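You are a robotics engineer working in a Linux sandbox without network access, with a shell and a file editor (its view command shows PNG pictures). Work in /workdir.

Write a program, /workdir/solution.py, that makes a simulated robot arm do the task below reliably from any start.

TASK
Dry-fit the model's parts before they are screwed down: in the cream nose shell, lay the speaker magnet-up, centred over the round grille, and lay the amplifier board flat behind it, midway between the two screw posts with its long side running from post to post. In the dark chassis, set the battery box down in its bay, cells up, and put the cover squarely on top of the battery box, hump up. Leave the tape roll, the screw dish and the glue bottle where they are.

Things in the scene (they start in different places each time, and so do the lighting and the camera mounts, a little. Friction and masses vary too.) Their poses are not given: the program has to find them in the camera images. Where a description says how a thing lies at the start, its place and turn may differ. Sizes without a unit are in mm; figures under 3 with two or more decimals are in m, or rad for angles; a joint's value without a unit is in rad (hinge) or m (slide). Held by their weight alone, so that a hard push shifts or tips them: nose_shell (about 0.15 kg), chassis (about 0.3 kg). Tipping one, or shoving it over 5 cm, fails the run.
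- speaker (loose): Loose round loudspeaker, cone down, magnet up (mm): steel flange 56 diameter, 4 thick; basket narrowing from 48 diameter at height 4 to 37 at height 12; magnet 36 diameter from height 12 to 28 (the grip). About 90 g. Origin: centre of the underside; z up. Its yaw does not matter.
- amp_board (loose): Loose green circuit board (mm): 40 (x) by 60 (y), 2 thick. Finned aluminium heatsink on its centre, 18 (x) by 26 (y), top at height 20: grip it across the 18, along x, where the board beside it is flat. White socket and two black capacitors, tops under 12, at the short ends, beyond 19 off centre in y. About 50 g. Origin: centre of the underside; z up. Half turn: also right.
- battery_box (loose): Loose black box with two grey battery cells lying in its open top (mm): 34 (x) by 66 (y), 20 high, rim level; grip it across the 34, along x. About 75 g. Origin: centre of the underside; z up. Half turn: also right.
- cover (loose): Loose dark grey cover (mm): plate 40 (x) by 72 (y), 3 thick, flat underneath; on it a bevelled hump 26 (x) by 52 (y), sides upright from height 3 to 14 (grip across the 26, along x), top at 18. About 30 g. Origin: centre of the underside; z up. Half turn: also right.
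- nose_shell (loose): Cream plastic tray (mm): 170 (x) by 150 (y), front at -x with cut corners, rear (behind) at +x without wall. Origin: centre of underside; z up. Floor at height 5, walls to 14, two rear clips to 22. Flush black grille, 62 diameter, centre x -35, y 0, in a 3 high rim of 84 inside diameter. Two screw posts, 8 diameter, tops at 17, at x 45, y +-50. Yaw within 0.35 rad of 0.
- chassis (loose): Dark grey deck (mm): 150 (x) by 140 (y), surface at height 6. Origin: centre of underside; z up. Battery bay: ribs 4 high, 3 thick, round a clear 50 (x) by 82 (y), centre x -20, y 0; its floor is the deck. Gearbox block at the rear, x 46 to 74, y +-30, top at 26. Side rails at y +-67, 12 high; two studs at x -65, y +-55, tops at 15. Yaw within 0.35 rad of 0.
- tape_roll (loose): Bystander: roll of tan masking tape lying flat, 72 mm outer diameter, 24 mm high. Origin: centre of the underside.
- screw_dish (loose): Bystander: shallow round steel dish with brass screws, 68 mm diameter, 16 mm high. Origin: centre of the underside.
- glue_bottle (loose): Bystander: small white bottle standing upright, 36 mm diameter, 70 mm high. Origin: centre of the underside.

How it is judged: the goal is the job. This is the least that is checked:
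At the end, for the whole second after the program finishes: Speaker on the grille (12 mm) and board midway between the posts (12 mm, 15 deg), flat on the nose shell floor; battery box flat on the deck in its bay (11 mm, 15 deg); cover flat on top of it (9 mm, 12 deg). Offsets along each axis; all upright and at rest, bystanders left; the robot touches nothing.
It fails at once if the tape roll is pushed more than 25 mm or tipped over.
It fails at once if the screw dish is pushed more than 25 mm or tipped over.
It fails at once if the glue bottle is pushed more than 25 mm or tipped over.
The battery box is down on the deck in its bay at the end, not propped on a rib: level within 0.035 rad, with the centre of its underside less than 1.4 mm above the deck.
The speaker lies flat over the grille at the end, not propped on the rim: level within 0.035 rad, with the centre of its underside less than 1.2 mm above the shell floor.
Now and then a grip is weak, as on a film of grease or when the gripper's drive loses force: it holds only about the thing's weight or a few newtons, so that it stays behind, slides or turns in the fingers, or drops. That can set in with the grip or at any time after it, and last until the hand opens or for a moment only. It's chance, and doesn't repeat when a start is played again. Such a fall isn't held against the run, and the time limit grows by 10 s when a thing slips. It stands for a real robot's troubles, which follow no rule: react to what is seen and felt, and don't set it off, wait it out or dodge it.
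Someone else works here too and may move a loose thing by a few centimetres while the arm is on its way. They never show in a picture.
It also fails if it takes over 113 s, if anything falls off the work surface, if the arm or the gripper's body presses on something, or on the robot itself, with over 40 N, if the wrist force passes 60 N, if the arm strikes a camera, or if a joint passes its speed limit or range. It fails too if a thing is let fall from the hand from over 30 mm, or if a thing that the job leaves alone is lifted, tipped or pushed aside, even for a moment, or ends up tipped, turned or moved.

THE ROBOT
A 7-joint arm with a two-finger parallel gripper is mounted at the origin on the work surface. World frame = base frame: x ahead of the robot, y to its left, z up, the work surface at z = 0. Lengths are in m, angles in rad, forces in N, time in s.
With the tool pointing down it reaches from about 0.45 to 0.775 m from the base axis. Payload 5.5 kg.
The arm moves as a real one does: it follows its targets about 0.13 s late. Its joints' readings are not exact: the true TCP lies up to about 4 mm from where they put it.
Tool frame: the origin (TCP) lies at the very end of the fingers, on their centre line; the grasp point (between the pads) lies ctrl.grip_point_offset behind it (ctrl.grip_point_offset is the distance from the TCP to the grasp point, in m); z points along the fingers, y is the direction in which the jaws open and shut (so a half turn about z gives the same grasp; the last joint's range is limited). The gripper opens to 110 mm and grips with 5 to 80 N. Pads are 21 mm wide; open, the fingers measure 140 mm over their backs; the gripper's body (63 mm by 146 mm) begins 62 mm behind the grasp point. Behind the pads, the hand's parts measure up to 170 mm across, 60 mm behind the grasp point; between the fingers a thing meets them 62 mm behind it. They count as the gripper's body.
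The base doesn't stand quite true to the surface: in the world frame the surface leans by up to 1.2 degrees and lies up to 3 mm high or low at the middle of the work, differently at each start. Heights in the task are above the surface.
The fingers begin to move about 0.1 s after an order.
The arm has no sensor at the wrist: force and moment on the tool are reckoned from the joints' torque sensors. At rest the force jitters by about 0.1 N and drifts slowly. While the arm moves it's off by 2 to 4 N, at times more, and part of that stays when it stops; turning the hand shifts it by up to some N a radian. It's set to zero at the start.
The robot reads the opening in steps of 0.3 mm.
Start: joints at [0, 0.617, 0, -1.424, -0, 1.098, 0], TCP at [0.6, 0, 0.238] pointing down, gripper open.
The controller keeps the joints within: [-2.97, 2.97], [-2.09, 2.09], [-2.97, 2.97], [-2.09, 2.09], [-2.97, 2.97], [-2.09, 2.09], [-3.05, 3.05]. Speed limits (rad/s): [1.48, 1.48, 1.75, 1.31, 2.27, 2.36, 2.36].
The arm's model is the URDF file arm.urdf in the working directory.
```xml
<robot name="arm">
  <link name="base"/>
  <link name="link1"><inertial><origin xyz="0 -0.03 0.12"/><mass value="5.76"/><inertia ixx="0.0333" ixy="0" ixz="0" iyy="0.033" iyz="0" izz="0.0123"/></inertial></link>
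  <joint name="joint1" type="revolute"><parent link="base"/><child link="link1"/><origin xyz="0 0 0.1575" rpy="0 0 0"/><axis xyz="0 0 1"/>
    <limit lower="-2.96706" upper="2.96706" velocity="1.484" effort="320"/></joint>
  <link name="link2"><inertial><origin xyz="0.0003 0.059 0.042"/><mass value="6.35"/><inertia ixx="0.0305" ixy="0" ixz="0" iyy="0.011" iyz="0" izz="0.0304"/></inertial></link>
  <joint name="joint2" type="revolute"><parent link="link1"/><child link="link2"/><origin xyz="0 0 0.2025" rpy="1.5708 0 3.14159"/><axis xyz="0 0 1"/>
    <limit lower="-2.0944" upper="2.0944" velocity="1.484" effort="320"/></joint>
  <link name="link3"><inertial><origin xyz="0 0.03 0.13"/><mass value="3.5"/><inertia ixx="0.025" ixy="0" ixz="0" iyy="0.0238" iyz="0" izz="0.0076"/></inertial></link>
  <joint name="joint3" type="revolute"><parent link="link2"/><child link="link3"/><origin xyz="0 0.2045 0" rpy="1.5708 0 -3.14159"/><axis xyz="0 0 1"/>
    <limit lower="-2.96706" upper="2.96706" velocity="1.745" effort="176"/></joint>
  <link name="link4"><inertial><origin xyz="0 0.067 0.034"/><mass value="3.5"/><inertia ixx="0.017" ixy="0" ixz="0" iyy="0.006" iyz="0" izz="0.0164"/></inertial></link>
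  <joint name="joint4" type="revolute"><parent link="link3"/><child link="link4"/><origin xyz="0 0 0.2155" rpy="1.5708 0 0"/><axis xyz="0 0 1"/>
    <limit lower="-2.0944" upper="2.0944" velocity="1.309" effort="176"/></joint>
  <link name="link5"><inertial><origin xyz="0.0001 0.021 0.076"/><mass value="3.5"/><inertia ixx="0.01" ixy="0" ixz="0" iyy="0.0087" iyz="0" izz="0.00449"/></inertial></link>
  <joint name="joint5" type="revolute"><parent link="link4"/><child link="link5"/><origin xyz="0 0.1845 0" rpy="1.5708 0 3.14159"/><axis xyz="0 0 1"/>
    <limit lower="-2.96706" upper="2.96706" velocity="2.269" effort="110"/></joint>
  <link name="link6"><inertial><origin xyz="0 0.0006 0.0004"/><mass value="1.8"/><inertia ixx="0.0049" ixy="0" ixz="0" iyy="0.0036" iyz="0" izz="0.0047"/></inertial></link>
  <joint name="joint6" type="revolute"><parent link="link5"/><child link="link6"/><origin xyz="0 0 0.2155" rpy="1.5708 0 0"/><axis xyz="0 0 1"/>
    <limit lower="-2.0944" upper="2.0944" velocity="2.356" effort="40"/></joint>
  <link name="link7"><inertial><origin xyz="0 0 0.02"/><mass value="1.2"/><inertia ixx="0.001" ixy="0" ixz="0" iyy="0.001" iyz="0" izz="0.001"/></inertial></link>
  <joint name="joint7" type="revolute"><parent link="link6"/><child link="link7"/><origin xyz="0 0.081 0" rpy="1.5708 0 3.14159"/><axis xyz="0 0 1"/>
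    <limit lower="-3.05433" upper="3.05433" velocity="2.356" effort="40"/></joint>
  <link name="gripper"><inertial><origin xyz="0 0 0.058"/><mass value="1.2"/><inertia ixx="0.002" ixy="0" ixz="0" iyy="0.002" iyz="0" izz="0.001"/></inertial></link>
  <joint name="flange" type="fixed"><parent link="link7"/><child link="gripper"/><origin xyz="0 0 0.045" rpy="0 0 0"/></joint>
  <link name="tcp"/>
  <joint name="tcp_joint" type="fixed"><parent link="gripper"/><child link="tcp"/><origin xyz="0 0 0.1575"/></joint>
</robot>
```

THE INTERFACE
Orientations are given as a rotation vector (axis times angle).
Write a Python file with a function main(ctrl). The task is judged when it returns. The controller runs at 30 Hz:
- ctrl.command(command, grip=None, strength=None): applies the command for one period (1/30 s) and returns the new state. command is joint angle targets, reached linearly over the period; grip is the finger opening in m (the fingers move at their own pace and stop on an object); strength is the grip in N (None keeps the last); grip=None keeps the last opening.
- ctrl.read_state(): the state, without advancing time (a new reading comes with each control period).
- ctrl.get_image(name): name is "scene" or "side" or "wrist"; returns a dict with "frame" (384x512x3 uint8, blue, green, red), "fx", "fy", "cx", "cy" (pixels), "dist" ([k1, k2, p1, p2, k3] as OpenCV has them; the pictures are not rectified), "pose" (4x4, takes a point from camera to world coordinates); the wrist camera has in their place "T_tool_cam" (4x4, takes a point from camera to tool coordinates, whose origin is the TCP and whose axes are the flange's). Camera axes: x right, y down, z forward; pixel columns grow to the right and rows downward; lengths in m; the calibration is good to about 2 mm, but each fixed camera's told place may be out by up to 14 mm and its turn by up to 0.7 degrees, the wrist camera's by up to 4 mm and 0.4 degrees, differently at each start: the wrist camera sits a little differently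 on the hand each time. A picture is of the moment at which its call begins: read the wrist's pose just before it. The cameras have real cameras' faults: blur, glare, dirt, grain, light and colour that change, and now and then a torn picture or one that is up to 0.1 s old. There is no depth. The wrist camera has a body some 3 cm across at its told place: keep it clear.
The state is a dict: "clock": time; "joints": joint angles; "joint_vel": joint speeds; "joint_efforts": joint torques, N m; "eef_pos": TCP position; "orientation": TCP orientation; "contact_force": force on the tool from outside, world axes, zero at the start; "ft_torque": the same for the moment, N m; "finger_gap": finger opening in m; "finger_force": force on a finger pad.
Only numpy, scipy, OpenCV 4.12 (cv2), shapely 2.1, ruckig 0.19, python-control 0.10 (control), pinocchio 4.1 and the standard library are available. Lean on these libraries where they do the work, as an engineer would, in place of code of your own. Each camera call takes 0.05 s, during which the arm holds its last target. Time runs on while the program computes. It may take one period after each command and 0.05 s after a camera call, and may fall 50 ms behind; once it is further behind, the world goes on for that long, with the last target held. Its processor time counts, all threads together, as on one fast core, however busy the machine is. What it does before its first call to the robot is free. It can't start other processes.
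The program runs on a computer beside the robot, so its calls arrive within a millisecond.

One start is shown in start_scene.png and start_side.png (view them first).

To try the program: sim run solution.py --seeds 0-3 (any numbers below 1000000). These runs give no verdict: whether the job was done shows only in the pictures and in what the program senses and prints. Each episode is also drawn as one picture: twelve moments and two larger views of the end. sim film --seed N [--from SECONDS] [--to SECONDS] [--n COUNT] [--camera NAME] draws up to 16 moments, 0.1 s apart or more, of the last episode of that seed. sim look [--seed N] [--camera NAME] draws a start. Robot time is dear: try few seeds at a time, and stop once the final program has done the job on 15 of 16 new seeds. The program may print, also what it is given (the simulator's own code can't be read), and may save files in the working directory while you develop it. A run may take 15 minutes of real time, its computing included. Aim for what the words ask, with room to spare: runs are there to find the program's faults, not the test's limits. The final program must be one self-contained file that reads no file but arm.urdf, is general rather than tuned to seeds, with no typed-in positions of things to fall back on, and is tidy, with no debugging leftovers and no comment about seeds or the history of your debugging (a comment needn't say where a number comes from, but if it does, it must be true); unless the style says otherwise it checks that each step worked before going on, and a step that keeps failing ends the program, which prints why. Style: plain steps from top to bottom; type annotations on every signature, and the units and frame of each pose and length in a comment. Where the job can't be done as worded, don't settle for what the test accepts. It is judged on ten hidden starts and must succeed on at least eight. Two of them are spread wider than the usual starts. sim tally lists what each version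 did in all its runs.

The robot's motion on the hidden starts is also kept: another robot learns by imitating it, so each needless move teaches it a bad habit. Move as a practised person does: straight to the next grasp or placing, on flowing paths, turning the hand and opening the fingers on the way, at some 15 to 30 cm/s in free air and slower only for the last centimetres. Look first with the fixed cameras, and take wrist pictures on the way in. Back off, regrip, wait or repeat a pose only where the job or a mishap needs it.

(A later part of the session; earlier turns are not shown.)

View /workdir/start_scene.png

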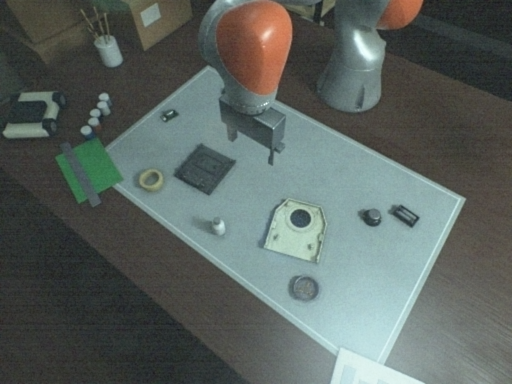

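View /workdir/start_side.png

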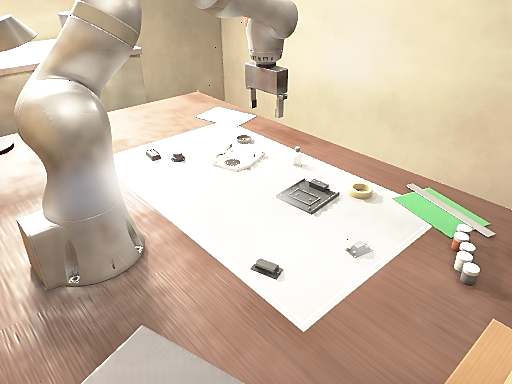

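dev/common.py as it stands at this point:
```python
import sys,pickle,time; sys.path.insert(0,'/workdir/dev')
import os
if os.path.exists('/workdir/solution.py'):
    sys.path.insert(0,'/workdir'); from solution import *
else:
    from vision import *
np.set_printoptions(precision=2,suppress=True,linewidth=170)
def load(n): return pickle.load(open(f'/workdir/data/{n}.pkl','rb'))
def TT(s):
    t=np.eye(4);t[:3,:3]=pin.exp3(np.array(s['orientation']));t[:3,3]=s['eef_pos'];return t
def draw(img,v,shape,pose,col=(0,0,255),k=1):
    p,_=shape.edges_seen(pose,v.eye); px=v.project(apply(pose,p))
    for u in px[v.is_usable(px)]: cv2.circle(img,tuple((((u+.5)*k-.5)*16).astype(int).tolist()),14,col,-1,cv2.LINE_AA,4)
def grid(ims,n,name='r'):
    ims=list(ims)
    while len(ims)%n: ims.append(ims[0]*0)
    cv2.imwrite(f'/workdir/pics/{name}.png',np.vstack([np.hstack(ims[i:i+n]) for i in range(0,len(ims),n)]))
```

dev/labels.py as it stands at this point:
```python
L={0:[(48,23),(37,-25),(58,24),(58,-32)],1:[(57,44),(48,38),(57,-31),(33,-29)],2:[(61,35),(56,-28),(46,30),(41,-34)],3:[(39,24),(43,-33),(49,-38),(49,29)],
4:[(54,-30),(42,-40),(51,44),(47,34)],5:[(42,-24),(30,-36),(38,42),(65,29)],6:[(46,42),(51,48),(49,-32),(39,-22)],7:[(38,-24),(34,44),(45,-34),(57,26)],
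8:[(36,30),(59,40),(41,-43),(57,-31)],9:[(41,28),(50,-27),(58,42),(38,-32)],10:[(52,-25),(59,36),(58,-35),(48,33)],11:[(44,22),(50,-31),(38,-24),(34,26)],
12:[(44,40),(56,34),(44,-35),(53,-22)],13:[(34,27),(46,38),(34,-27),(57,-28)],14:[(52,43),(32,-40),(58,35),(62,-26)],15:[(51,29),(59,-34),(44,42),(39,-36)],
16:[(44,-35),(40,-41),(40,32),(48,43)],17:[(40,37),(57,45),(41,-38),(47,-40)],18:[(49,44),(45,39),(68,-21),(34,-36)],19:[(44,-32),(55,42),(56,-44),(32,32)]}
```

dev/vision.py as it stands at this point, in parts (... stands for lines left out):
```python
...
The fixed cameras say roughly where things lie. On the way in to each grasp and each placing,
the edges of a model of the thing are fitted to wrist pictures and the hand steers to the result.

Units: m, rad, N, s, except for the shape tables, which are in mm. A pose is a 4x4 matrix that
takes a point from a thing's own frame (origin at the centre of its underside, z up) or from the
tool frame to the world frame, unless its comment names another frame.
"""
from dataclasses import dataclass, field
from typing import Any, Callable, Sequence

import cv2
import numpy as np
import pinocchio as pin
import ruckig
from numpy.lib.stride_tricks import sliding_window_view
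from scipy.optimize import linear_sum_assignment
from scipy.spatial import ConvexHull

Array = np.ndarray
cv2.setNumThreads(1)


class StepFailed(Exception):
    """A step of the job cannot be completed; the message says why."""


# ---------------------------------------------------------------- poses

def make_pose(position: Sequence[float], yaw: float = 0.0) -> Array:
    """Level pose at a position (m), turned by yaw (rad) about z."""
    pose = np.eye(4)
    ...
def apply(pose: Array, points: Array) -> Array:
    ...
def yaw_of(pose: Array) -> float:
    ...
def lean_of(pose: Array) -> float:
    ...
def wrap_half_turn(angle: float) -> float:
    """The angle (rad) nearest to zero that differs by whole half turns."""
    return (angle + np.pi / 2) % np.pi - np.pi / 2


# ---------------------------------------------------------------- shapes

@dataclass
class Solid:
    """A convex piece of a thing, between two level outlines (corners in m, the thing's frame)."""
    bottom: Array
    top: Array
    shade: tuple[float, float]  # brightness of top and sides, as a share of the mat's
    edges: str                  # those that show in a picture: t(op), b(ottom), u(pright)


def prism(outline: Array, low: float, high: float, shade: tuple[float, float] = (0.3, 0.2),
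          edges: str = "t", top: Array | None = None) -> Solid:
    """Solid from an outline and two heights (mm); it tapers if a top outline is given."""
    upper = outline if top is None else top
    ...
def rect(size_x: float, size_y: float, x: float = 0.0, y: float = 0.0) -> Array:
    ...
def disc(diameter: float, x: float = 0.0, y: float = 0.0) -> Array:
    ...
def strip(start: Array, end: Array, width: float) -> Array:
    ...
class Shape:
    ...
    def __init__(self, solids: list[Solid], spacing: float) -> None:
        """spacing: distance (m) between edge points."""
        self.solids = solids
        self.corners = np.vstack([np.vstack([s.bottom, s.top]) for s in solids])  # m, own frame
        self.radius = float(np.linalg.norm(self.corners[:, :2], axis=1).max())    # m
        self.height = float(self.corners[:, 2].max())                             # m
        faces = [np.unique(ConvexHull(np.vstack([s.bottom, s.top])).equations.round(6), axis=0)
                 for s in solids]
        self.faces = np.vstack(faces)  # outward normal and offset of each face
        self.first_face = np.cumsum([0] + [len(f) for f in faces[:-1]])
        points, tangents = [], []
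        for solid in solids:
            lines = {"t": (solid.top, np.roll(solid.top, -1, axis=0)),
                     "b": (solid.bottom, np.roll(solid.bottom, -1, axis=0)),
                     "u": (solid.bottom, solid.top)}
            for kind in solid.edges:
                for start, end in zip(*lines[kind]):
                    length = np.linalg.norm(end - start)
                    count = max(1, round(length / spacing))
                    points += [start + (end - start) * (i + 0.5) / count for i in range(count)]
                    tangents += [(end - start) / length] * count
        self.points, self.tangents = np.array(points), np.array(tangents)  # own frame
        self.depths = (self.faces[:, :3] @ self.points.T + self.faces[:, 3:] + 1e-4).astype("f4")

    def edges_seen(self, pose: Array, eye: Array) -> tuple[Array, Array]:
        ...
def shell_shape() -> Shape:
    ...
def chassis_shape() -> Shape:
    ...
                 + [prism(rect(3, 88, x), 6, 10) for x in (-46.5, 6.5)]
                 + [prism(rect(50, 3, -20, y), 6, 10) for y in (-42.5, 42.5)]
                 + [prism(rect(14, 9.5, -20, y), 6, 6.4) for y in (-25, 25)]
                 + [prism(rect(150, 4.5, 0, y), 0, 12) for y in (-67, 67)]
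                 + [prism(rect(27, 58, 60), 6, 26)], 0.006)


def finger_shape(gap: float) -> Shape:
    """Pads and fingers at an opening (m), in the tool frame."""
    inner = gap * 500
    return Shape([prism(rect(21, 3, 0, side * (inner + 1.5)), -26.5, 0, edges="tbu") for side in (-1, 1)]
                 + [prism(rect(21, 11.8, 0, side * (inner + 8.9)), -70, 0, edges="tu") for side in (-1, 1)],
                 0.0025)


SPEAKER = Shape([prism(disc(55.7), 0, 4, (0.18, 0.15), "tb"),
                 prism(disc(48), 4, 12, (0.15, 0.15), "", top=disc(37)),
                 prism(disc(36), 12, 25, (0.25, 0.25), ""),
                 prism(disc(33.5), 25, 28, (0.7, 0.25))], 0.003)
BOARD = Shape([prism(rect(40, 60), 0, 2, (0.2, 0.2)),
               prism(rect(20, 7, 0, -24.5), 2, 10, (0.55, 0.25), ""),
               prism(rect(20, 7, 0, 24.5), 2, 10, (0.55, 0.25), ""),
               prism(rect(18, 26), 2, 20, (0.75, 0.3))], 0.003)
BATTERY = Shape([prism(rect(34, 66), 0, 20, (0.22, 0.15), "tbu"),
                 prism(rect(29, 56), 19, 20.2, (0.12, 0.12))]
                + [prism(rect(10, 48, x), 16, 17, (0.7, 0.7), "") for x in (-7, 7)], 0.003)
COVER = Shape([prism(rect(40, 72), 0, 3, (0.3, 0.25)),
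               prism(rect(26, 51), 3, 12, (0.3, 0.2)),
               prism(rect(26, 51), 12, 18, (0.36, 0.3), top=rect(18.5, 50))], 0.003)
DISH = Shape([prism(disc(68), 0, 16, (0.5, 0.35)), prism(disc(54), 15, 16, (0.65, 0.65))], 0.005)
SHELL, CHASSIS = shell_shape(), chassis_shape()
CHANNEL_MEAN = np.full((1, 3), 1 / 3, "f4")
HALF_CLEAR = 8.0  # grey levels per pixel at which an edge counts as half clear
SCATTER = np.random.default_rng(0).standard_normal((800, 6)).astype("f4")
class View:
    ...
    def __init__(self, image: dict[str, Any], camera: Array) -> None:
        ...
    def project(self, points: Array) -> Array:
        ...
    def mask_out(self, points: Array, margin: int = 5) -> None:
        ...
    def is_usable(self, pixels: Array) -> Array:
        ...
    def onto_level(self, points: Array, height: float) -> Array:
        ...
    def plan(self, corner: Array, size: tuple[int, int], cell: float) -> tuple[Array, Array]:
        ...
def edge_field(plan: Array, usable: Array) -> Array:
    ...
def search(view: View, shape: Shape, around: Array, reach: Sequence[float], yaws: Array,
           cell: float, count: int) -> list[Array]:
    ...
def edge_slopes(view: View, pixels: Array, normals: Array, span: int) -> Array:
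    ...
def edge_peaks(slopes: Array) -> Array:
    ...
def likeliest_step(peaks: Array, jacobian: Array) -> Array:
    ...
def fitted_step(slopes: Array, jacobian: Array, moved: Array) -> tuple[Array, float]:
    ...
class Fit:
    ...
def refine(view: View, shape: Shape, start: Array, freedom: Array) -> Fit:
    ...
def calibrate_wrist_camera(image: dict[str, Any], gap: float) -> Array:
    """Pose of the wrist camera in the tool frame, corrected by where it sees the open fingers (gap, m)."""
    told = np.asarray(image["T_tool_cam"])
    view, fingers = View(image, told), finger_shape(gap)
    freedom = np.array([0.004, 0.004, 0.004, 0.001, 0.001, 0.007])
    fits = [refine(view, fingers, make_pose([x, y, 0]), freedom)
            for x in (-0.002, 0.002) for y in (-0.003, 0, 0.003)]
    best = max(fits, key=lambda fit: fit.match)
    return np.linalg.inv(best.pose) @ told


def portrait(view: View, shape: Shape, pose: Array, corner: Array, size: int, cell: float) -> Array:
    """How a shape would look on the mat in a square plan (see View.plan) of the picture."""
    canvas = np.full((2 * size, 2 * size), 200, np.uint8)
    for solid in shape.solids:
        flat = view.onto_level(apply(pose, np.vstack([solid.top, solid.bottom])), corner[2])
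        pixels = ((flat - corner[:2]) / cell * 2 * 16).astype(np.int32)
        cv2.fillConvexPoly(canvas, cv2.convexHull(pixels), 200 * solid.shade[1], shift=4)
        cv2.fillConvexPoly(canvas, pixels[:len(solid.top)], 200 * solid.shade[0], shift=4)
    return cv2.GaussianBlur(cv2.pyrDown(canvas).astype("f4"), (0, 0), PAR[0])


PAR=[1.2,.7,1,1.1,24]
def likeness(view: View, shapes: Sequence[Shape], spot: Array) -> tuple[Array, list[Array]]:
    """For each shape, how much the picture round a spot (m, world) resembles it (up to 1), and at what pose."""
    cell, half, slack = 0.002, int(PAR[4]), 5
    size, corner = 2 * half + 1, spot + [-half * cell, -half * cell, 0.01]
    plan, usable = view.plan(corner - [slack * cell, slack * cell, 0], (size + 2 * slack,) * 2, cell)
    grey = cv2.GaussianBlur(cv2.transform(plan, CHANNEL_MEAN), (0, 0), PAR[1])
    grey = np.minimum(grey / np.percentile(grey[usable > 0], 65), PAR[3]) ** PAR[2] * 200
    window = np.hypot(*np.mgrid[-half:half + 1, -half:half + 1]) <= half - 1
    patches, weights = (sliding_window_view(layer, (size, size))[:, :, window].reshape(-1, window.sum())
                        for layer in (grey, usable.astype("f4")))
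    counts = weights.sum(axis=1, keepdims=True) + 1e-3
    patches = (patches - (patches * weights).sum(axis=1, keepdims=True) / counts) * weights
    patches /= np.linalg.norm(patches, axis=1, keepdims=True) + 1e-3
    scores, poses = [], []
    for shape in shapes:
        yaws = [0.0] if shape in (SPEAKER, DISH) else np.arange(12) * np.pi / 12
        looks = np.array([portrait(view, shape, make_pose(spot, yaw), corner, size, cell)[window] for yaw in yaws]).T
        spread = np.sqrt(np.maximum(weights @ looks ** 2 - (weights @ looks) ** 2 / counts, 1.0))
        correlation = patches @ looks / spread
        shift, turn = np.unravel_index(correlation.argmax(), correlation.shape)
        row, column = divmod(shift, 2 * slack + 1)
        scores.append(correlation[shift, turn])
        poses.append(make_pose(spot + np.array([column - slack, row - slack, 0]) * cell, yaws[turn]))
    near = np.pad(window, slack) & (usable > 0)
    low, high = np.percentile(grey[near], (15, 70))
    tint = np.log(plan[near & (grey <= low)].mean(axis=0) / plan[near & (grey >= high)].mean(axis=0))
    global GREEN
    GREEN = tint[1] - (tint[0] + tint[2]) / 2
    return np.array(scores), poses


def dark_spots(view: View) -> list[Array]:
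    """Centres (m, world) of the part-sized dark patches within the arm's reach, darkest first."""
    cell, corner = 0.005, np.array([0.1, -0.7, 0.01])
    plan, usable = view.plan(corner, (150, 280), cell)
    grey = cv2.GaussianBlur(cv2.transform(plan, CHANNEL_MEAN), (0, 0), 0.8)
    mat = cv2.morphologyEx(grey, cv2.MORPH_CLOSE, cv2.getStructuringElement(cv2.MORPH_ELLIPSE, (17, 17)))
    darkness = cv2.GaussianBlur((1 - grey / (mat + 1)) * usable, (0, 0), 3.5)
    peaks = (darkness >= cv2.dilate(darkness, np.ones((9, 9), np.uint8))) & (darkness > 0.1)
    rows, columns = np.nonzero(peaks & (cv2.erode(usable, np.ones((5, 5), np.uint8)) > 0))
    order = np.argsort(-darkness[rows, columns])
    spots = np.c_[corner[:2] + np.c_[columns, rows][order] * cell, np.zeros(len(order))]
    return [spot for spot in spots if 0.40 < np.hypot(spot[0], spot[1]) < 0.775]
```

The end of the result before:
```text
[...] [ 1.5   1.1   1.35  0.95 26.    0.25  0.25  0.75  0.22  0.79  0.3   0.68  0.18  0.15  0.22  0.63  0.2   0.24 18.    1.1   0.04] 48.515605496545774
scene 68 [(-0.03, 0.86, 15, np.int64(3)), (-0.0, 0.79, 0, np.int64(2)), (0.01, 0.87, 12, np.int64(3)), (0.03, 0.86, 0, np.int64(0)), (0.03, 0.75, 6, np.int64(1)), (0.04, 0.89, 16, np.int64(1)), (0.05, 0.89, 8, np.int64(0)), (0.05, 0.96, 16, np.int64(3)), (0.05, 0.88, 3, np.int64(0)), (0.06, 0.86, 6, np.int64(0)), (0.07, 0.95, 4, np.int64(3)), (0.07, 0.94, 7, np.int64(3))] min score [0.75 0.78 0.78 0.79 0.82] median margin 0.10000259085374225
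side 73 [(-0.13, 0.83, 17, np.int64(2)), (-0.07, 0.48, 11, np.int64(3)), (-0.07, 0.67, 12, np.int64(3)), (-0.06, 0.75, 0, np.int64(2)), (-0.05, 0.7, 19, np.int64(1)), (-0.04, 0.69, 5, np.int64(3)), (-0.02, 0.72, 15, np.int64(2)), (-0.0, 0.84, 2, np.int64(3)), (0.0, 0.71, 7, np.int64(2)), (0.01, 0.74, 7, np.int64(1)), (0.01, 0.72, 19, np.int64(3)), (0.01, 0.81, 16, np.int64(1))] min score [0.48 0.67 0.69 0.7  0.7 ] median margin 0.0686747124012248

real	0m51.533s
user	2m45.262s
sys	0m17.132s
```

```bash
cd /workdir; python3 - <<'E'
s=open('dev/vision.py').read()
s=s.replace('''(0, 0), PAR[0])


PAR=[1.2,.7,1,1.1,24]
''','''(0, 0), 1.5)


''').replace('(0, 0), PAR[1])','(0, 0), 1.1)').replace('PAR[3]) ** PAR[2] * 200','0.95) ** 1.35 * 200  # plays down shadows and glints').replace('int(PAR[4]), 5','26, 5')
s=s.replace('''    global GREEN
    GREEN = tint[1] - (tint[0] + tint[2]) / 2
    return np.array(scores), poses''','''    green = np.clip(tint[1] - (tint[0] + tint[2]) / 2, 0, 0.12) - 0.04  # only the board is green
    return np.array(scores) + [green * (shape is BOARD) for shape in shapes], poses''')
s=s.replace('''    low, high = np.percentile''','''    low, high = np.percentile''')
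s=s.replace('(0.18, 0.15), "tb"','(0.23, 0.15), "tb"').replace('12, (0.15, 0.15), ""','12, (0.23, 0.23), ""').replace('(0.7, 0.25))','(0.75, 0.25))')
s=s.replace('(0.55, 0.25)','(0.75, 0.3)').replace('(0.75, 0.3))], 0.003','(0.7, 0.3))], 0.003')
s=s.replace('(0.22, 0.15)','(0.2, 0.15)').replace('(0.12, 0.12)','(0.2, 0.2)').replace('rect(10, 48, x), 16, 17, (0.7, 0.7)','rect(11, 48, x), 17, 18, (0.63, 0.63)').replace('(0.36, 0.3)','(0.27, 0.3)')
a=s.index('def finger_shape'); b=s.index('SPEAKER =')
s=s[:a]+'''def finger_solids(gap: float) -> list[Solid]:
    """Pads and fingers at an opening (m), in the tool frame."""
    inner = gap * 1000 / 2
    return ([prism(rect(21, 3, 0, side * (inner + 1.5)), -26.5, 0, edges="tbu") for side in (-1, 1)]
            + [prism(rect(21, 11.8, 0, side * (inner + 8.9)), -70, 0, edges="tu") for side in (-1, 1)])


'''+s[b:]
s=s.replace('finger_shape(gap)','Shape(finger_solids(gap), 0.0025)')
s=s.replace('''    edges: str                  # those that show in a picture: t(op), b(ottom), u(pright)
''','''    edges: str                  # those that show in a picture: t(op), b(ottom), u(pright)

    @property
    def corners(self) -> Array:
        """All corners (m, the thing's frame), the top ones first."""
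        return np.vstack([self.top, self.bottom])
''').replace('np.vstack([s.bottom, s.top])','s.corners').replace('np.vstack([solid.top, solid.bottom])','solid.corners')
s=s.replace('''(darkness > 0.1)
''','''(darkness > 0.1)
    peaks &= mat > 0.6 * np.percentile(mat[usable > 0], 75)
''')
s=s.replace('''            for x in (-0.002, 0.002) for y in (-0.003, 0, 0.003)]''','''            for x in (-0.002, 0.002) for y in (-0.003, 0, 0.003) for z in (-0.002, 0.002)]''').replace('make_pose([x, y, 0]), freedom','make_pose([x, y, z]), freedom')
s=s.replace('from scipy.spatial import ConvexHull','from scipy.spatial import ConvexHull\nfrom shapely import LineString, MultiPoint')
s=s.replace('import pinocchio as pin','import pinocchio as pin').replace('from dataclasses','from collections import deque\nfrom dataclasses').replace('from typing import Any, Callable, Sequence','from itertools import product\nfrom typing import Any, Callable, Sequence')
s=s.replace('''class StepFailed(Exception):
    """A step of the job cannot be completed; the message says why."""
''','''class Mishap(Exception):
    """A step did not work but can be tried again; the message says what happened."""


class GiveUp(Exception):
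    """The job cannot be completed; the message says why."""
''')
s+='''

# ---------------------------------------------------------------- the arm

PERIOD = 1 / 30          # s, one command
SHUTTER = 0.05           # s, for which a camera call holds the arm's target
REACH = (0.415, 0.805)   # m from the base axis, tool pointing down
TRAVEL_SPEED = 0.26      # m/s
LIFT_SPEED = 0.22        # m/s
GRIP_FORCE = 20.0        # N
TOOL_DOWN = np.diag([-1.0, 1.0, -1.0, 1.0])  # tool pointing down, in a level frame
BALL = np.array([np.array(p) / np.linalg.norm(p) for p in product((-1, 0, 1), repeat=3) if any(p)])

# The hand moves in arm coordinates: radius (m) and bearing (rad) from the base, world z (m),
# twist of the hand against the bearing (rad), and its lean about world x and y (rad).
RADIUS, BEARING, HEIGHT, TWIST = range(4)


def to_coordinates(tool: Array) -> Array:
    """Arm coordinates of a tool pose."""
    upright = (tool @ TOOL_DOWN)[:3, :3]
    lean = np.cross([0.0, 0.0, 1.0], upright[:, 2]) / np.sinc(lean_of(upright) / np.pi)
    x, y, z = tool[:3, 3]
    bearing = np.arctan2(y, x)
    twist = (yaw_of(pin.exp3(-lean) @ upright) - bearing + np.pi) % (2 * np.pi) - np.pi
    return np.array([np.hypot(x, y), bearing, z, twist, lean[0], lean[1]])


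def to_tool_pose(coordinates: Array) -> Array:
    """Tool pose at arm coordinates."""
    radius, bearing, z, twist, lean_x, lean_y = coordinates
    tool = make_pose([radius * np.cos(bearing), radius * np.sin(bearing), z], bearing + twist) @ TOOL_DOWN
    tool[:3, :3] = pin.exp3(np.array([lean_x, lean_y, 0.0])) @ tool[:3, :3]
    return tool


class Arm:
    """Streams smooth motion towards a goal that may change at any time, and takes pictures."""

    def __init__(self, ctrl: Any) -> None:
        self.model = pin.buildModelFromUrdf("arm.urdf")
        self.data = self.model.createData()
        self.tcp = self.model.getFrameId("tcp")
        self.ctrl = ctrl
        self.state = ctrl.read_state()
        self.joints = np.array(self.state["joints"])  # rad, as last commanded
        self.at = to_coordinates(self.tool)           # arm coordinates, as last commanded
        self.opening: float | None = None             # m, as ordered
        self.camera: Array | None = None              # wrist camera's pose in the tool frame
        self.pushes = deque([0.0], maxlen=9)          # N, recent upward force on the tool
        self.owed = 0.0                               # s of motion to make up after a picture
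        self.planner, self.path, self.plan = ruckig.Ruckig(6), ruckig.Trajectory(6), ruckig.InputParameter(6)
        self.plan.max_acceleration = [0.6, 1.1, 1.0, 4.0, 2.0, 2.0]
        self.plan.max_jerk = [4.0, 7.0, 8.0, 25.0, 15.0, 15.0]
        self.plan.per_dof_synchronization = [ruckig.Synchronization.No if axis == HEIGHT
                                             else ruckig.Synchronization.Time for axis in range(6)]

    @property
    def tool(self) -> Array:
        """Tool pose as the joints read."""
        return pin.SE3(pin.exp3(np.array(self.state["orientation"])), np.array(self.state["eef_pos"])).homogeneous

    @property
    def gap(self) -> float:
        """Finger opening (m) as read."""
        return self.state["finger_gap"]

    @property
    def push(self) -> float:
        """Rise (N) of the upward force on the tool over its recent level."""
        return self.pushes[-1] - float(np.median(self.pushes))

    def solve_joints(self, tool: Array) -> Array:
        """Joint angles (rad) near the last ones for a tool pose, with the elbow kept upright."""
        joints = self.joints.copy()
        for _ in range(4):
            jacobian = pin.computeFrameJacobian(self.model, self.data, joints, self.tcp)
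            reached = pin.updateFramePlacement(self.model, self.data, self.tcp)
            error = pin.log6(reached.actInv(pin.SE3(tool))).vector
            rows = np.vstack([jacobian, 0.02 * np.eye(7)[2], 0.003 * np.eye(7)])
            joints += np.linalg.lstsq(rows, np.r_[error, -0.02 * joints[2], np.zeros(7)], rcond=None)[0]
        return np.clip(joints, self.model.lowerPositionLimit + 0.01, self.model.upperPositionLimit - 0.01)

    def step(self, goal: Array, vertical_speed: float = LIFT_SPEED, ahead: float = 0.0) -> None:
        """Move for one period towards a goal (arm coordinates), running ahead (s) of a coming picture."""
        span, self.owed = PERIOD + ahead + self.owed, ahead
        self.plan.current_position = self.at.tolist()
        self.plan.target_position = [float(np.clip(goal[RADIUS], *REACH)), *goal[1:]]
        self.plan.max_velocity = [0.2, TRAVEL_SPEED / self.at[RADIUS], vertical_speed, 1.4, 0.6, 0.6]
        self.planner.calculate(self.plan, self.path)
        position, self.plan.current_velocity, self.plan.current_acceleration = self.path.at_time(span)
        self.at = np.array(position)
        change = self.solve_joints(to_tool_pose(self.at)) - self.joints
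        self.joints = self.joints + change / max(1.0, np.abs(change / (0.75 * span * self.model.velocityLimit)).max())
        self.state = self.ctrl.command(self.joints, self.opening, GRIP_FORCE)
        self.pushes.append(self.state["contact_force"][2])

    def halt_at(self, height: float) -> None:
        """Stop a slow descent at once, with the target put back to a height (m, world)."""
        self.at[HEIGHT] = height
        self.plan.current_velocity = self.plan.current_acceleration = [0.0] * 6

    def move_fingers(self, opening: float) -> None:
        """Stay in place while the fingers go to an opening (m) or stop on something."""
        self.opening, place, gaps = opening, self.at.copy(), [self.gap]
        for _ in range(30):
            self.step(place)
            gaps.append(self.gap)
            if abs(self.gap - opening) < 0.004 or (len(gaps) > 7 and np.ptp(gaps[-3:]) < 0.0005):
                return

    def lift(self, height: float, clear: float) -> None:
        """Head straight up for a height, returning while still rising once past clear (both m, world)."""
        goal = self.at.copy()
        goal[HEIGHT] = height
        while self.at[HEIGHT] < clear:
            self.step(goal)

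    def calibrate_camera(self) -> None:
        """Find how the wrist camera sits on the hand."""
        self.camera = calibrate_wrist_camera(self.ctrl.get_image("wrist"), self.gap)

    def wrist_view(self) -> View:
        """A wrist picture with the fingers masked."""
        self.state = self.ctrl.read_state()
        view = View(self.ctrl.get_image("wrist"), self.tool @ self.camera)
        for solid in finger_solids(self.gap):
            view.mask_out(apply(self.tool, solid.corners), 3)
        return view

    def fixed_view(self, name: str) -> View:
        """A picture from a fixed camera with the arm masked."""
        image = self.ctrl.get_image(name)
        view = View(image, np.asarray(image["pose"]))
        pin.forwardKinematics(self.model, self.data, np.array(self.state["joints"]))
        centres = [np.zeros(3)] + [self.data.oMi[joint].translation for joint in (2, 4, 6, 7)]
        for start, end, radius in zip(centres, centres[1:], (0.12, 0.1, 0.09, 0.065)):
            view.mask_out(np.vstack([start + radius * BALL, end + radius * BALL]), 1)
        view.mask_out(apply(self.tool, self.camera[:3, 3] + 0.025 * BALL), 1)
        for solid in [prism(rect(63, 150), -160, -72)] + finger_solids(self.gap):
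            view.mask_out(apply(self.tool, solid.corners), 2)
        return view


# ---------------------------------------------------------------- knowing where things are

LIES_FLAT = np.array([0.01, 0.01, 0.01, 0.012, 0.012, 0.2])    # freedoms of a fit, see refine()
MAY_LEAN = np.array([0.01, 0.01, 0.012, 0.15, 0.15, 0.2])
IN_FINGERS = np.array([0.0005, 0.004, 0.004, 0.1, 0.005, 0.005])
LEAST_MATCH = 0.24


def levelled(pose: Array) -> Array:
    """The pose without its lean."""
    return make_pose(pose[:3, 3], yaw_of(pose))


@dataclass(eq=False)
class Thing:
    """A thing's shape and what is known of its pose."""
    name: str
    shape: Shape
    pose: Array | None = None
    fixes: list[Array] = field(default_factory=list)  # poses from the latest wrist pictures
    sure: bool = False                                # the latest fix agrees with an earlier one
    misses: int = 0                                   # wrist pictures since it was last sure

    def shift(self, first: Array, second: Array) -> float:
        """Largest sideways distance (m) of a point of the thing between two poses."""
        turn = 0.0 if self.shape is SPEAKER else wrap_half_turn(yaw_of(first) - yaw_of(second))
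        return float(np.linalg.norm((first - second)[:2, 3]) + abs(turn) * self.shape.radius)

    def expect_at(self, pose: Array) -> None:
        """Start afresh from a guessed pose."""
        self.pose, self.fixes, self.sure, self.misses = pose, [], False, 0

    def note(self, fix: Array | None) -> None:
        """Take in the pose from a wrist picture; one that stands alone may be from a late or torn picture."""
        was_sure = self.sure
        self.sure = fix is not None and any(
            self.shift(fix, old) < 0.005 and abs(fix[2, 3] - old[2, 3]) < 0.004 for old in self.fixes[-2:])
        self.misses = 0 if self.sure else self.misses + 1
        if fix is None:
            return
        self.fixes.append(fix)
        if self.sure or not was_sure:
            self.pose = fix.copy()
        if self.sure and len(self.fixes) > 2:
            self.pose[2, 3] = np.median([old[2, 3] for old in self.fixes[-3:]])

    def footprint(self) -> Any:
        """Outline on the surface (m, world)."""
        return MultiPoint(apply(self.pose, self.shape.corners)[:, :2]).convex_hull


@dataclass(eq=False, kw_only=True)
class Part(Thing):
    """A thing to be fitted; the jaws close along its x axis."""
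    tray: Thing
    seat: Array                   # pose it should have, in its tray's frame
    width: float                  # m across the grip
    tip_height: float             # m, of the fingertips above its underside when gripped
    goes_on: "Part | None" = None
    rests_at: Array | None = None  # pose in its tray's frame, once it is seen to be seated
    recognised: bool = False      # a wrist picture has shown that it is this part
    handled: bool = False         # it has been in the hand, so may lie on a tray, and not level
    mishaps: int = 0

    def target(self) -> Array:
        """Pose at which to set it down."""
        if self.goes_on is None:
            return self.tray.pose @ self.seat
        below = self.goes_on.rests_at
        return self.tray.pose @ make_pose([*below[:2, 3], self.seat[2, 3]], yaw_of(below))

    def is_seated(self) -> bool:
        """Whether it lies where it belongs, close enough to be clear of ribs and rims."""
        target = self.target()
        return (self.shift(self.pose, target) < 0.007 and lean_of(self.pose) < 0.1
                and abs(self.pose[2, 3] - target[2, 3]) < 0.008)


@dataclass
class Bench:
    """The things of the job."""
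    trays: list[Thing]
    parts: list[Part]

    def to_fit(self) -> list[Part]:
        """Parts not yet seated."""
        return [part for part in self.parts if part.rests_at is None]


def find_trays(view: View, trays: list[Thing]) -> None:
    """Look for the trays all over the space in front of the arm, masking each as it is found."""
    for tray in trays:
        middle = np.array([np.mean(REACH), 0.0, 0.0])
        tray.expect_at(search(view, tray.shape, middle, (0.21, 0.39), np.linspace(-0.36, 0.36, 9), 0.003, 1)[0])
        view.mask_out(apply(tray.pose, tray.shape.corners), 2)


def sightings(view: View, parts: list[Part]) -> list[tuple[Array, list[Array]]]:
    """For each dark patch that may be one of the parts, its likeness to each and the pose it would have."""
    found = [likeness(view, [part.shape for part in parts] + [DISH], spot) for spot in dark_spots(view)[:9]]
    return [(scores[:-1], poses[:-1]) for scores, poses in found if scores[:-1].max() > max(0.66, scores[-1])]


def find_parts(scene: View, side: View, bench: Bench) -> None:
    """Tell the loose parts apart in the fixed pictures; the side one also shows what the arm hides."""
    parts = [part for part in bench.to_fit() if not part.recognised]
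    hidden = scene.usable == 0
    for view, thing in product((scene, side), bench.trays + bench.parts):
        if thing not in parts:
            view.mask_out(apply(thing.pose, thing.shape.corners), 2)
    spots, from_side = sightings(scene, parts), sightings(side, parts)
    apart = np.array([[np.linalg.norm((a[0] - b[0])[:2, 3]) for _, b in from_side] for _, a in spots])
    apart = np.minimum(apart.reshape(len(spots), len(from_side)), 0.07)
    pairs = {j: i for i, j in zip(*linear_sum_assignment(apart ** 2)) if apart[i, j] < 0.07}
    for j, (scores, poses) in enumerate(from_side):
        if j in pairs:
            spots[pairs[j]][0][:] += 0.4 * (scores - scores.mean()) + 0.03
        elif not scene.is_usable(scene.project(poses[0][:3, 3] + 0.03 * BALL)).all():
            spots.append((scores - 0.03, poses))
    for part in parts:
        part.pose = None
    if spots:
        for i, k in zip(*linear_sum_assignment([scores for scores, _ in spots], maximize=True)):
            parts[k].expect_at(spots[i][1][k])


def locate(view: View, thing: Thing, yaws: Array, freedom: Array) -> Array | None:
    """Pose of a thing near where it is expected in a wrist picture, if it shows."""
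    def worth(fit: Fit) -> float:
        return fit.match * np.sqrt(fit.in_view)

    reach = min(0.06 + 0.01 * thing.misses, 0.12)
    starts = [thing.pose] + search(view, thing.shape, thing.pose[:3, 3], (reach, reach), yaws, 0.0025, 2)
    best = max((refine(view, thing.shape, start, freedom) for start in starts), key=worth)
    sight = (best.pose[:3, 3] - view.eye) / np.linalg.norm(best.pose[:3, 3] - view.eye)
    depths = [make_pose(sight * offset) @ best.pose for offset in (-0.01, 0.01)]
    best = max([best] + [refine(view, thing.shape, start, freedom) for start in depths], key=worth)
    return best.pose if best.match > LEAST_MATCH and best.in_view > 0.3 else None


def look_at_tray(view: View, tray: Thing, bench: Bench) -> None:
    """Update the pose of a tray, and of the parts seated in it, from a wrist picture."""
    seated = [part for part in bench.parts if part.tray is tray and part.rests_at is not None]
    for part in seated:
        view.mask_out(apply(part.pose, part.shape.corners))
    fix = locate(view, tray, yaw_of(tray.pose) + np.linspace(-0.16, 0.16, 5), LIES_FLAT)
    tray.note(None if fix is None else levelled(fix))
    for part in seated:
        part.pose = tray.pose @ part.rests_at


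def look_at_part(view: View, part: Part, bench: Bench) -> None:
    """Update the pose of a part from a wrist picture."""
    others = [] if part.handled else bench.trays + [p for p in bench.parts if p.recognised and p is not part]
    for other in others:
        view.mask_out(apply(other.pose, other.shape.corners), 1)
    yaws = np.zeros(1) if part.shape is SPEAKER else np.arange(16) * np.pi / 16
    fix = locate(view, part, yaws, MAY_LEAN if part.handled else LIES_FLAT)
    part.note(fix if fix is None or lean_of(fix) > 0.07 else levelled(fix))
    if part.sure and not part.recognised:
        recognise(view, part, bench)


def recognise(view: View, part: Part, bench: Bench) -> None:
    """Check close up which part this is; if the fixed cameras mixed two up, exchange them."""
    doubtful = [other for other in bench.parts if not other.recognised]
    scores, poses = likeness(view, [other.shape for other in doubtful], part.pose[:3, 3])
    scores[doubtful.index(part)] += 0.03
    actual = doubtful[scores.argmax()]
    actual.recognised = True
    if actual is not part:
        part.expect_at(actual.pose)
        actual.expect_at(poses[scores.argmax()])
        raise Mishap(f"the thing taken for it is the {actual.name}")


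# ---------------------------------------------------------------- the steps of the job

CRUISE = 0.09      # m above a grasp or placing; clears the glue bottle, the tallest thing
CLEAR = 0.035      # m above a grasp or placing from where the hand may move sideways
SLACK = 0.010      # m between each open finger and the part
TOUCH = 4.0        # N of added upward force that mean contact
MOST_MISHAPS = 5   # per part


def hand_goal(pose: Array, grip: Array, is_round: bool, twist: float) -> Array:
    """Arm coordinates for a part at a pose, turned as near to a twist (rad) as its symmetry allows.

    grip: pose of the tool in the part's frame.
    """
    plain = to_coordinates(pose @ grip)[TWIST]
    wanted = twist if is_round else twist + wrap_half_turn(plain - twist)
    if abs(wanted) > 2.9:
        wanted -= np.copysign(np.pi, wanted)
    return to_coordinates(pose @ make_pose([0, 0, 0], wanted - plain) @ grip)


def home_in(arm: Arm, thing: Thing, aim: Callable[[float], Array], look: Callable[[View], None],
            check: Callable[[], None], twist: float, press: float) -> float:
    """Glide over a goal and down to it in one motion, correcting it with wrist pictures of a thing.

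    aim gives the goal (arm coordinates) nearest to a twist (rad), look takes in a picture, and check
    runs each period. The descent ends on contact, or press (m) below the goal.
    Returns the height (m) above the goal at which it ended.
    """
    top = max(arm.at[HEIGHT], arm.at[HEIGHT] - CLEAR + CRUISE) if arm.at[HEIGHT] < CRUISE else arm.at[HEIGHT]
    since_picture, deadline = 0, arm.state["clock"] + 15
    while thing.misses < 12 and arm.state["clock"] < deadline:
        check()
        goal = aim(twist)
        twist, floor = goal[TWIST], goal[HEIGHT]
        if not REACH[0] - 0.004 < goal[RADIUS] < REACH[1] + 0.004 and thing.sure:
            raise GiveUp(f"the {thing.name} is out of reach")
        goal[RADIUS] = np.clip(goal[RADIUS], *REACH)
        error = (goal - arm.at) * [1, goal[RADIUS], 0, 0.04, 0.04, 0.04]
        aside, above = float(np.linalg.norm(error)), arm.at[HEIGHT] - floor
        if above < 0.03 and arm.push > (TOUCH if above < 0.008 else 2 * TOUCH):
            arm.halt_at(arm.tool[2, 3])
            return arm.tool[2, 3] - floor
        if thing.sure and aside < 0.003 and arm.tool[2, 3] < floor - press + 0.001:
            return arm.tool[2, 3] - floor

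        # The hand stays in a funnel over the goal, and out of its neck until the pictures agree.
        allowed = np.interp(aside, [0.002, 0.01, 0.03, 0.06, 0.5], [-press, 0.04, 0.075, CRUISE, 0.25])
        goal[HEIGHT] = min(floor + allowed, max(top, floor + CRUISE))
        if not thing.sure:
            lowest = min(above, 0.05) if thing.misses < 3 else 0.03 * min(thing.misses, 6)
            goal[HEIGHT] = max(goal[HEIGHT], floor + lowest)
        if aside > 0.012 and above < 0.025:
            goal = np.where(np.arange(6) == HEIGHT, goal, arm.at)
        speed = LIFT_SPEED if goal[HEIGHT] > arm.at[HEIGHT] else np.clip(0.015 + 2.0 * above, 0.025, LIFT_SPEED)

        since_picture += 1
        picture = since_picture >= 4 and aside < 0.08 and (above > 0.012 or not thing.sure)
        arm.step(goal, speed, SHUTTER / 2 if picture else 0.0)
        if picture:
            since_picture = 0
            look(arm.wrist_view())
    raise Mishap(f"the wrist camera cannot make out the {thing.name}")


def roomy_twist(arm: Arm, part: Part, bench: Bench) -> float:
    """Twist (rad) near the present one at which the fingers miss the neighbours of a round part."""
    neighbours = [thing.footprint() for thing in bench.trays + bench.parts
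                  if thing is not part and thing.pose is not None]
    centre, span = part.pose[:2, 3], part.width / 2 + SLACK + 0.015

    def room(twist: float) -> float:
        heading = np.arctan2(centre[1], centre[0]) + twist
        jaw = span * np.array([-np.sin(heading), np.cos(heading)])
        return min([0.025] + [LineString([centre - jaw, centre + jaw]).distance(n) for n in neighbours])

    twists = arm.at[TWIST] + np.array([0, 0.4, -0.4, 0.8, -0.8, 1.2, -1.2, 1.6, -1.6])
    return max(twists[np.abs(twists) < 2.8], key=room)


def pick_up(arm: Arm, part: Part, bench: Bench) -> Array:
    """Grasp a part and start lifting it. Returns its pose in the tool frame."""
    is_round = part.shape is SPEAKER
    grip = make_pose([0, 0, part.tip_height], np.pi / 2) @ TOOL_DOWN
    arm.opening = part.width + 2 * SLACK
    part.expect_at(part.pose)
    short = home_in(arm, part, lambda twist: hand_goal(part.pose, grip, is_round, twist),
                    lambda view: look_at_part(view, part, bench), lambda: None,
                    roomy_twist(arm, part, bench) if is_round else arm.at[TWIST], 0.0)
    if short > 0.005:
        raise Mishap("a finger met something on the way down")
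    arm.move_fingers(0.0)
    part.handled = True
    if abs(arm.gap - part.width) > 0.003:
        closed_to = arm.gap
        arm.move_fingers(part.width + 2 * SLACK)
        raise Mishap(f"the fingers closed to {closed_to * 1000:.0f} mm")
    held = np.linalg.inv(grip)  # the jaws centre and square the part, but leave it as it was along x and z
    held[[0, 2], 3] = apply(np.linalg.inv(arm.tool), part.pose[:3, 3])[[0, 2]]
    arm.lift(arm.at[HEIGHT] + CRUISE, arm.at[HEIGHT] + CLEAR)
    return held


def set_down(arm: Arm, part: Part, held: Array, bench: Bench) -> None:
    """Carry a part to its seat, lower it until it touches and let go. held: its pose in the tool frame."""
    in_hand = Thing(part.name, part.shape, held, sure=True)  # poses in the tool frame
    trail = deque([part.pose], maxlen=2)                     # its latest poses while held

    def look(view: View) -> None:
        fit = refine(view, part.shape, arm.tool @ in_hand.pose, IN_FINGERS)
        view.mask_out(apply(fit.pose, part.shape.corners))
        look_at_tray(view, part.tray, bench)
        seen = np.linalg.inv(arm.tool) @ fit.pose
        in_hand.fixes.append(seen)
        changes = [np.linalg.norm(apply(seen, part.shape.corners) - apply(old, part.shape.corners), axis=1).max()
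                   for old in [in_hand.pose] + in_hand.fixes[-2:-1]]
        if fit.match > LEAST_MATCH and changes[0] > 0.003 and changes[-1] < 0.002:
            in_hand.pose = seen

    def check() -> None:
        if arm.gap < part.width - 0.004:
            landing = trail[-1][:2, 3]
            part.expect_at(make_pose([*landing, part.pose[2, 3]], yaw_of(trail[-1])))
            raise Mishap("it slipped from the fingers")
        trail.append(arm.tool @ in_hand.pose)

    part.tray.expect_at(part.tray.pose)
    home_in(arm, part.tray,
            lambda twist: hand_goal(part.target(), np.linalg.inv(in_hand.pose), part.shape is SPEAKER, twist),
            look, check, arm.at[TWIST], 0.004)
    part.expect_at(levelled(arm.tool @ in_hand.pose))
    arm.move_fingers(part.width + 2 * SLACK)


def confirm_seated(arm: Arm, part: Part, bench: Bench) -> None:
    """Check in a wrist picture that a part just let go lies in its seat."""
    for _ in range(3):
        look_at_part(arm.wrist_view(), part, bench)
        if part.fixes and part.is_seated():
            part.rests_at = levelled(np.linalg.inv(part.tray.pose) @ part.pose)
            x, y = np.linalg.inv(part.target())[:2] @ part.pose[:, 3] * 1000
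            print(f"{part.name}: seated, seen {x:+.1f} mm, {y:+.1f} mm off centre")
            return
    raise Mishap("it did not come to rest in its seat")


def next_part(arm: Arm, bench: Bench) -> Part:
    """The nearest part that can be fitted now, after another look round if none has been found."""
    for _ in range(3):
        ready = [part for part in bench.to_fit()
                 if part.pose is not None and (part.goes_on is None or part.goes_on.rests_at is not None)]
        if ready:
            return min(ready, key=lambda p: (not p.handled, np.linalg.norm((p.pose - arm.tool)[:2, 3])))
        find_parts(arm.fixed_view("scene"), arm.fixed_view("side"), bench)
    raise GiveUp("no camera shows the " + " or ".join(p.name for p in bench.to_fit() if p.pose is None))


def lay_out_bench() -> Bench:
    """The job: which part goes where (seats in m, in the tray's frame)."""
    shell, chassis = Thing("nose shell", SHELL), Thing("chassis", CHASSIS)
    speaker = Part("speaker", SPEAKER, tray=shell, seat=make_pose([-0.035, 0, 0.005]), width=0.036, tip_height=0.015)
    board = Part("amplifier board", BOARD, tray=shell, seat=make_pose([0.045, 0, 0.005]), width=0.018, tip_height=0.007)
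    battery = Part("battery box", BATTERY, tray=chassis, seat=make_pose([-0.02, 0, 0.006]), width=0.034, tip_height=0.008)
    cover = Part("cover", COVER, tray=chassis, seat=make_pose([-0.02, 0, 0.026]), width=0.026, tip_height=0.0065,
                 goes_on=battery)
    return Bench([chassis, shell], [speaker, board, battery, cover])


def main(ctrl: Any) -> None:
    """Look round, then fit the parts one by one."""
    bench, arm = lay_out_bench(), Arm(ctrl)
    arm.calibrate_camera()
    scene, side = arm.fixed_view("scene"), arm.fixed_view("side")
    find_trays(scene, bench.trays)
    find_parts(scene, side, bench)
    try:
        while bench.to_fit():
            part = next_part(arm, bench)
            try:
                held = pick_up(arm, part, bench)
                set_down(arm, part, held, bench)
                confirm_seated(arm, part, bench)
            except Mishap as mishap:
                print(f"{part.name}: {mishap}")
                part.mishaps += 1
                if part.mishaps > MOST_MISHAPS:
                    raise GiveUp(f"the {part.name} keeps going wrong") from mishap
                continue
            arm.lift(arm.at[HEIGHT] + CRUISE, arm.at[HEIGHT] + CLEAR)
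        print("All four parts are fitted.")
    except GiveUp as reason:
        print(f"Stopped: {reason}.")
    rest = arm.at + [0, 0, 0.03, 0, 0, 0]
    for _ in range(12):
        arm.step(rest)
'''
s=s.replace("    hidden = scene.usable == 0\n","")
open('solution.py','w').write(s)
E
cat > dev/run.py <<'E'
import sys,time,pickle,builtins,numpy as np
src=open('/workdir/solution.py').read()
import types
S=types.ModuleType('solution'); sys.modules['solution']=S; exec(compile(src,'solution.py','exec'),S.__dict__)
class C:
    def __init__(s,c): s.c=c; s.log=[]; s.grip_point_offset=c.grip_point_offset; s.t=0
    def read_state(s): return s.c.read_state()
    def command(s,q,g=None,f=None):
        st=s.c.command(q,g,f); s.t=st['clock']; s.log.append(('cmd',np.array(q),g,st)); return st
    def get_image(s,n):
        st=s.c.read_state(); im=s.c.get_image(n); s.log.append(('img',n,im,st)); return im
def main(ctrl):
    c=C(ctrl)
    def pr(*a): c.log.append(('msg',c.t,' '.join(map(str,a)))); print('%.1f'%c.t,*a)
    S.print=pr
    ol=S.locate
    def loc(view,thing,*a):
        t=time.process_time(); p=thing.pose.copy(); r=ol(view,thing,*a); c.log.append(('loc',thing.name,p,r,view.camera,np.packbits(view.usable),time.process_time()-t,a)); return r
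    S.locate=loc
    orf=S.refine
    def rf(view,sh,st,fr):
        r=orf(view,sh,st,fr)
        if fr is S.IN_FINGERS: c.log.append(('hand',st,r.pose,r.match,r.in_view))
        return r
    S.refine=rf
    try: S.main(c)
    finally:
        k=str(time.time_ns()); pickle.dump(c.log,open(f'/workdir/data/run_{k}.pkl','wb')); print(k)
E
cat > dev/t_f.py <<'E'
from common import *
from labels import L
class Fake:
    def __init__(s,d): s.d=d
    def read_state(s): return s.d['state']
    def get_image(s,n): return s.d[n][0]
for i in range(20):
    b=lay_out_bench(); a=Arm(Fake(load(f's{i}'))); t=time.time(); a.calibrate_camera()
    sc,si=a.fixed_view('scene'),a.fixed_view('side'); find_trays(sc,b.trays); find_parts(sc,si,b)
    print(i,[None if p.pose is None else int(np.linalg.norm(p.pose[:2,3]*100-l)) for p,l in zip(b.parts,L[i])],a.camera[:3,3]*1000,[t.pose[:2,3] for t in b.trays],round(time.time()-t,2))
E
export OMP_NUM_THREADS=1 OPENBLAS_NUM_THREADS=1; python3 dev/t_f.py
```

```text
0 [0, 0, 1, 0] [ -85.23   -4.66 -136.69] [array([ 0.56, -0.18]), array([0.66, 0.08])] 0.36
1 [1, 0, 1, 0] [ -84.5    -8.5  -137.22] [array([0.68, 0.17]), array([ 0.57, -0.12])] 0.3
2 [1, 1, 1, 1] [ -86.13   -4.62 -138.53] [array([ 0.59, -0.03]), array([0.65, 0.19])] 0.31
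3 [1, 1, 1, 0] [ -82.82   -5.57 -136.39] [array([0.65, 0.14]), array([ 0.5 , -0.03])] 0.31
4 [1, 1, 0, 0] [ -82.53   -5.84 -141.22] [array([ 0.53, -0.04]), array([0.61, 0.14])] 0.35
5 [0, 1, 1, 1] [ -80.36   -4.34 -139.87] [array([0.55, 0.17]), array([ 0.47, -0.07])] 0.33
6 [1, 1, 0, 1] [ -83.05   -4.38 -135.02] [array([ 0.54, -0.04]), array([0.51, 0.22])] 0.29
7 [1, 0, 1, 1] [ -83.24   -6.83 -137.14] [array([0.66, 0.15]), array([ 0.56, -0.07])] 0.29
8 [1, 1, 1, 1] [ -84.07   -6.46 -137.27] [array([ 0.5 , -0.15]), array([0.5 , 0.04])] 0.31
9 [1, 1, 1, 1] [ -83.05   -3.85 -136.99] [array([0.64, 0.16]), array([ 0.6 , -0.14])] 0.33
10 [0, 1, 1, 1] [ -85.54   -8.33 -139.88] [array([ 0.65, -0.22]), array([0.68, 0.1 ])] 0.3
11 [1, 0, 1, 0] [ -86.36   -4.09 -139.25] [array([ 0.56, -0.16]), array([0.61, 0.1 ])] 0.3
12 [1, 1, 1, 1] [ -81.57   -5.77 -135.54] [array([0.55, 0.2 ]), array([ 0.66, -0.05])] 0.3
13 [1, 0, 0, 0] [ -83.11   -3.27 -136.33] [array([0.64, 0.22]), array([ 0.53, -0.06])] 0.32
14 [1, 75, 0, 1] [ -84.73   -4.69 -137.22] [array([0.55, 0.2 ]), array([ 0.64, -0.04])] 0.32
15 [1, 0, 0, 1] [ -82.29   -9.23 -135.54] [array([ 0.5 , -0.17]), array([0.5 , 0.11])] 0.38
16 [1, 1, 0, 1] [ -85.05   -6.04 -135.76] [array([0.59, 0.1 ]), array([ 0.63, -0.2 ])] 0.3
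17 [1, 0, 2, 1] [ -80.64   -5.62 -135.66] [array([ 0.6 , -0.06]), array([0.47, 0.13])] 0.29
18 [0, 1, 1, 0] [ -85.24   -4.65 -135.16] [array([0.62, 0.17]), array([ 0.57, -0.06])] 0.28
19 [1, 1, 2, 0] [ -84.15   -7.24 -138.08] [array([0.59, 0.23]), array([ 0.54, -0.19])] 0.3
```

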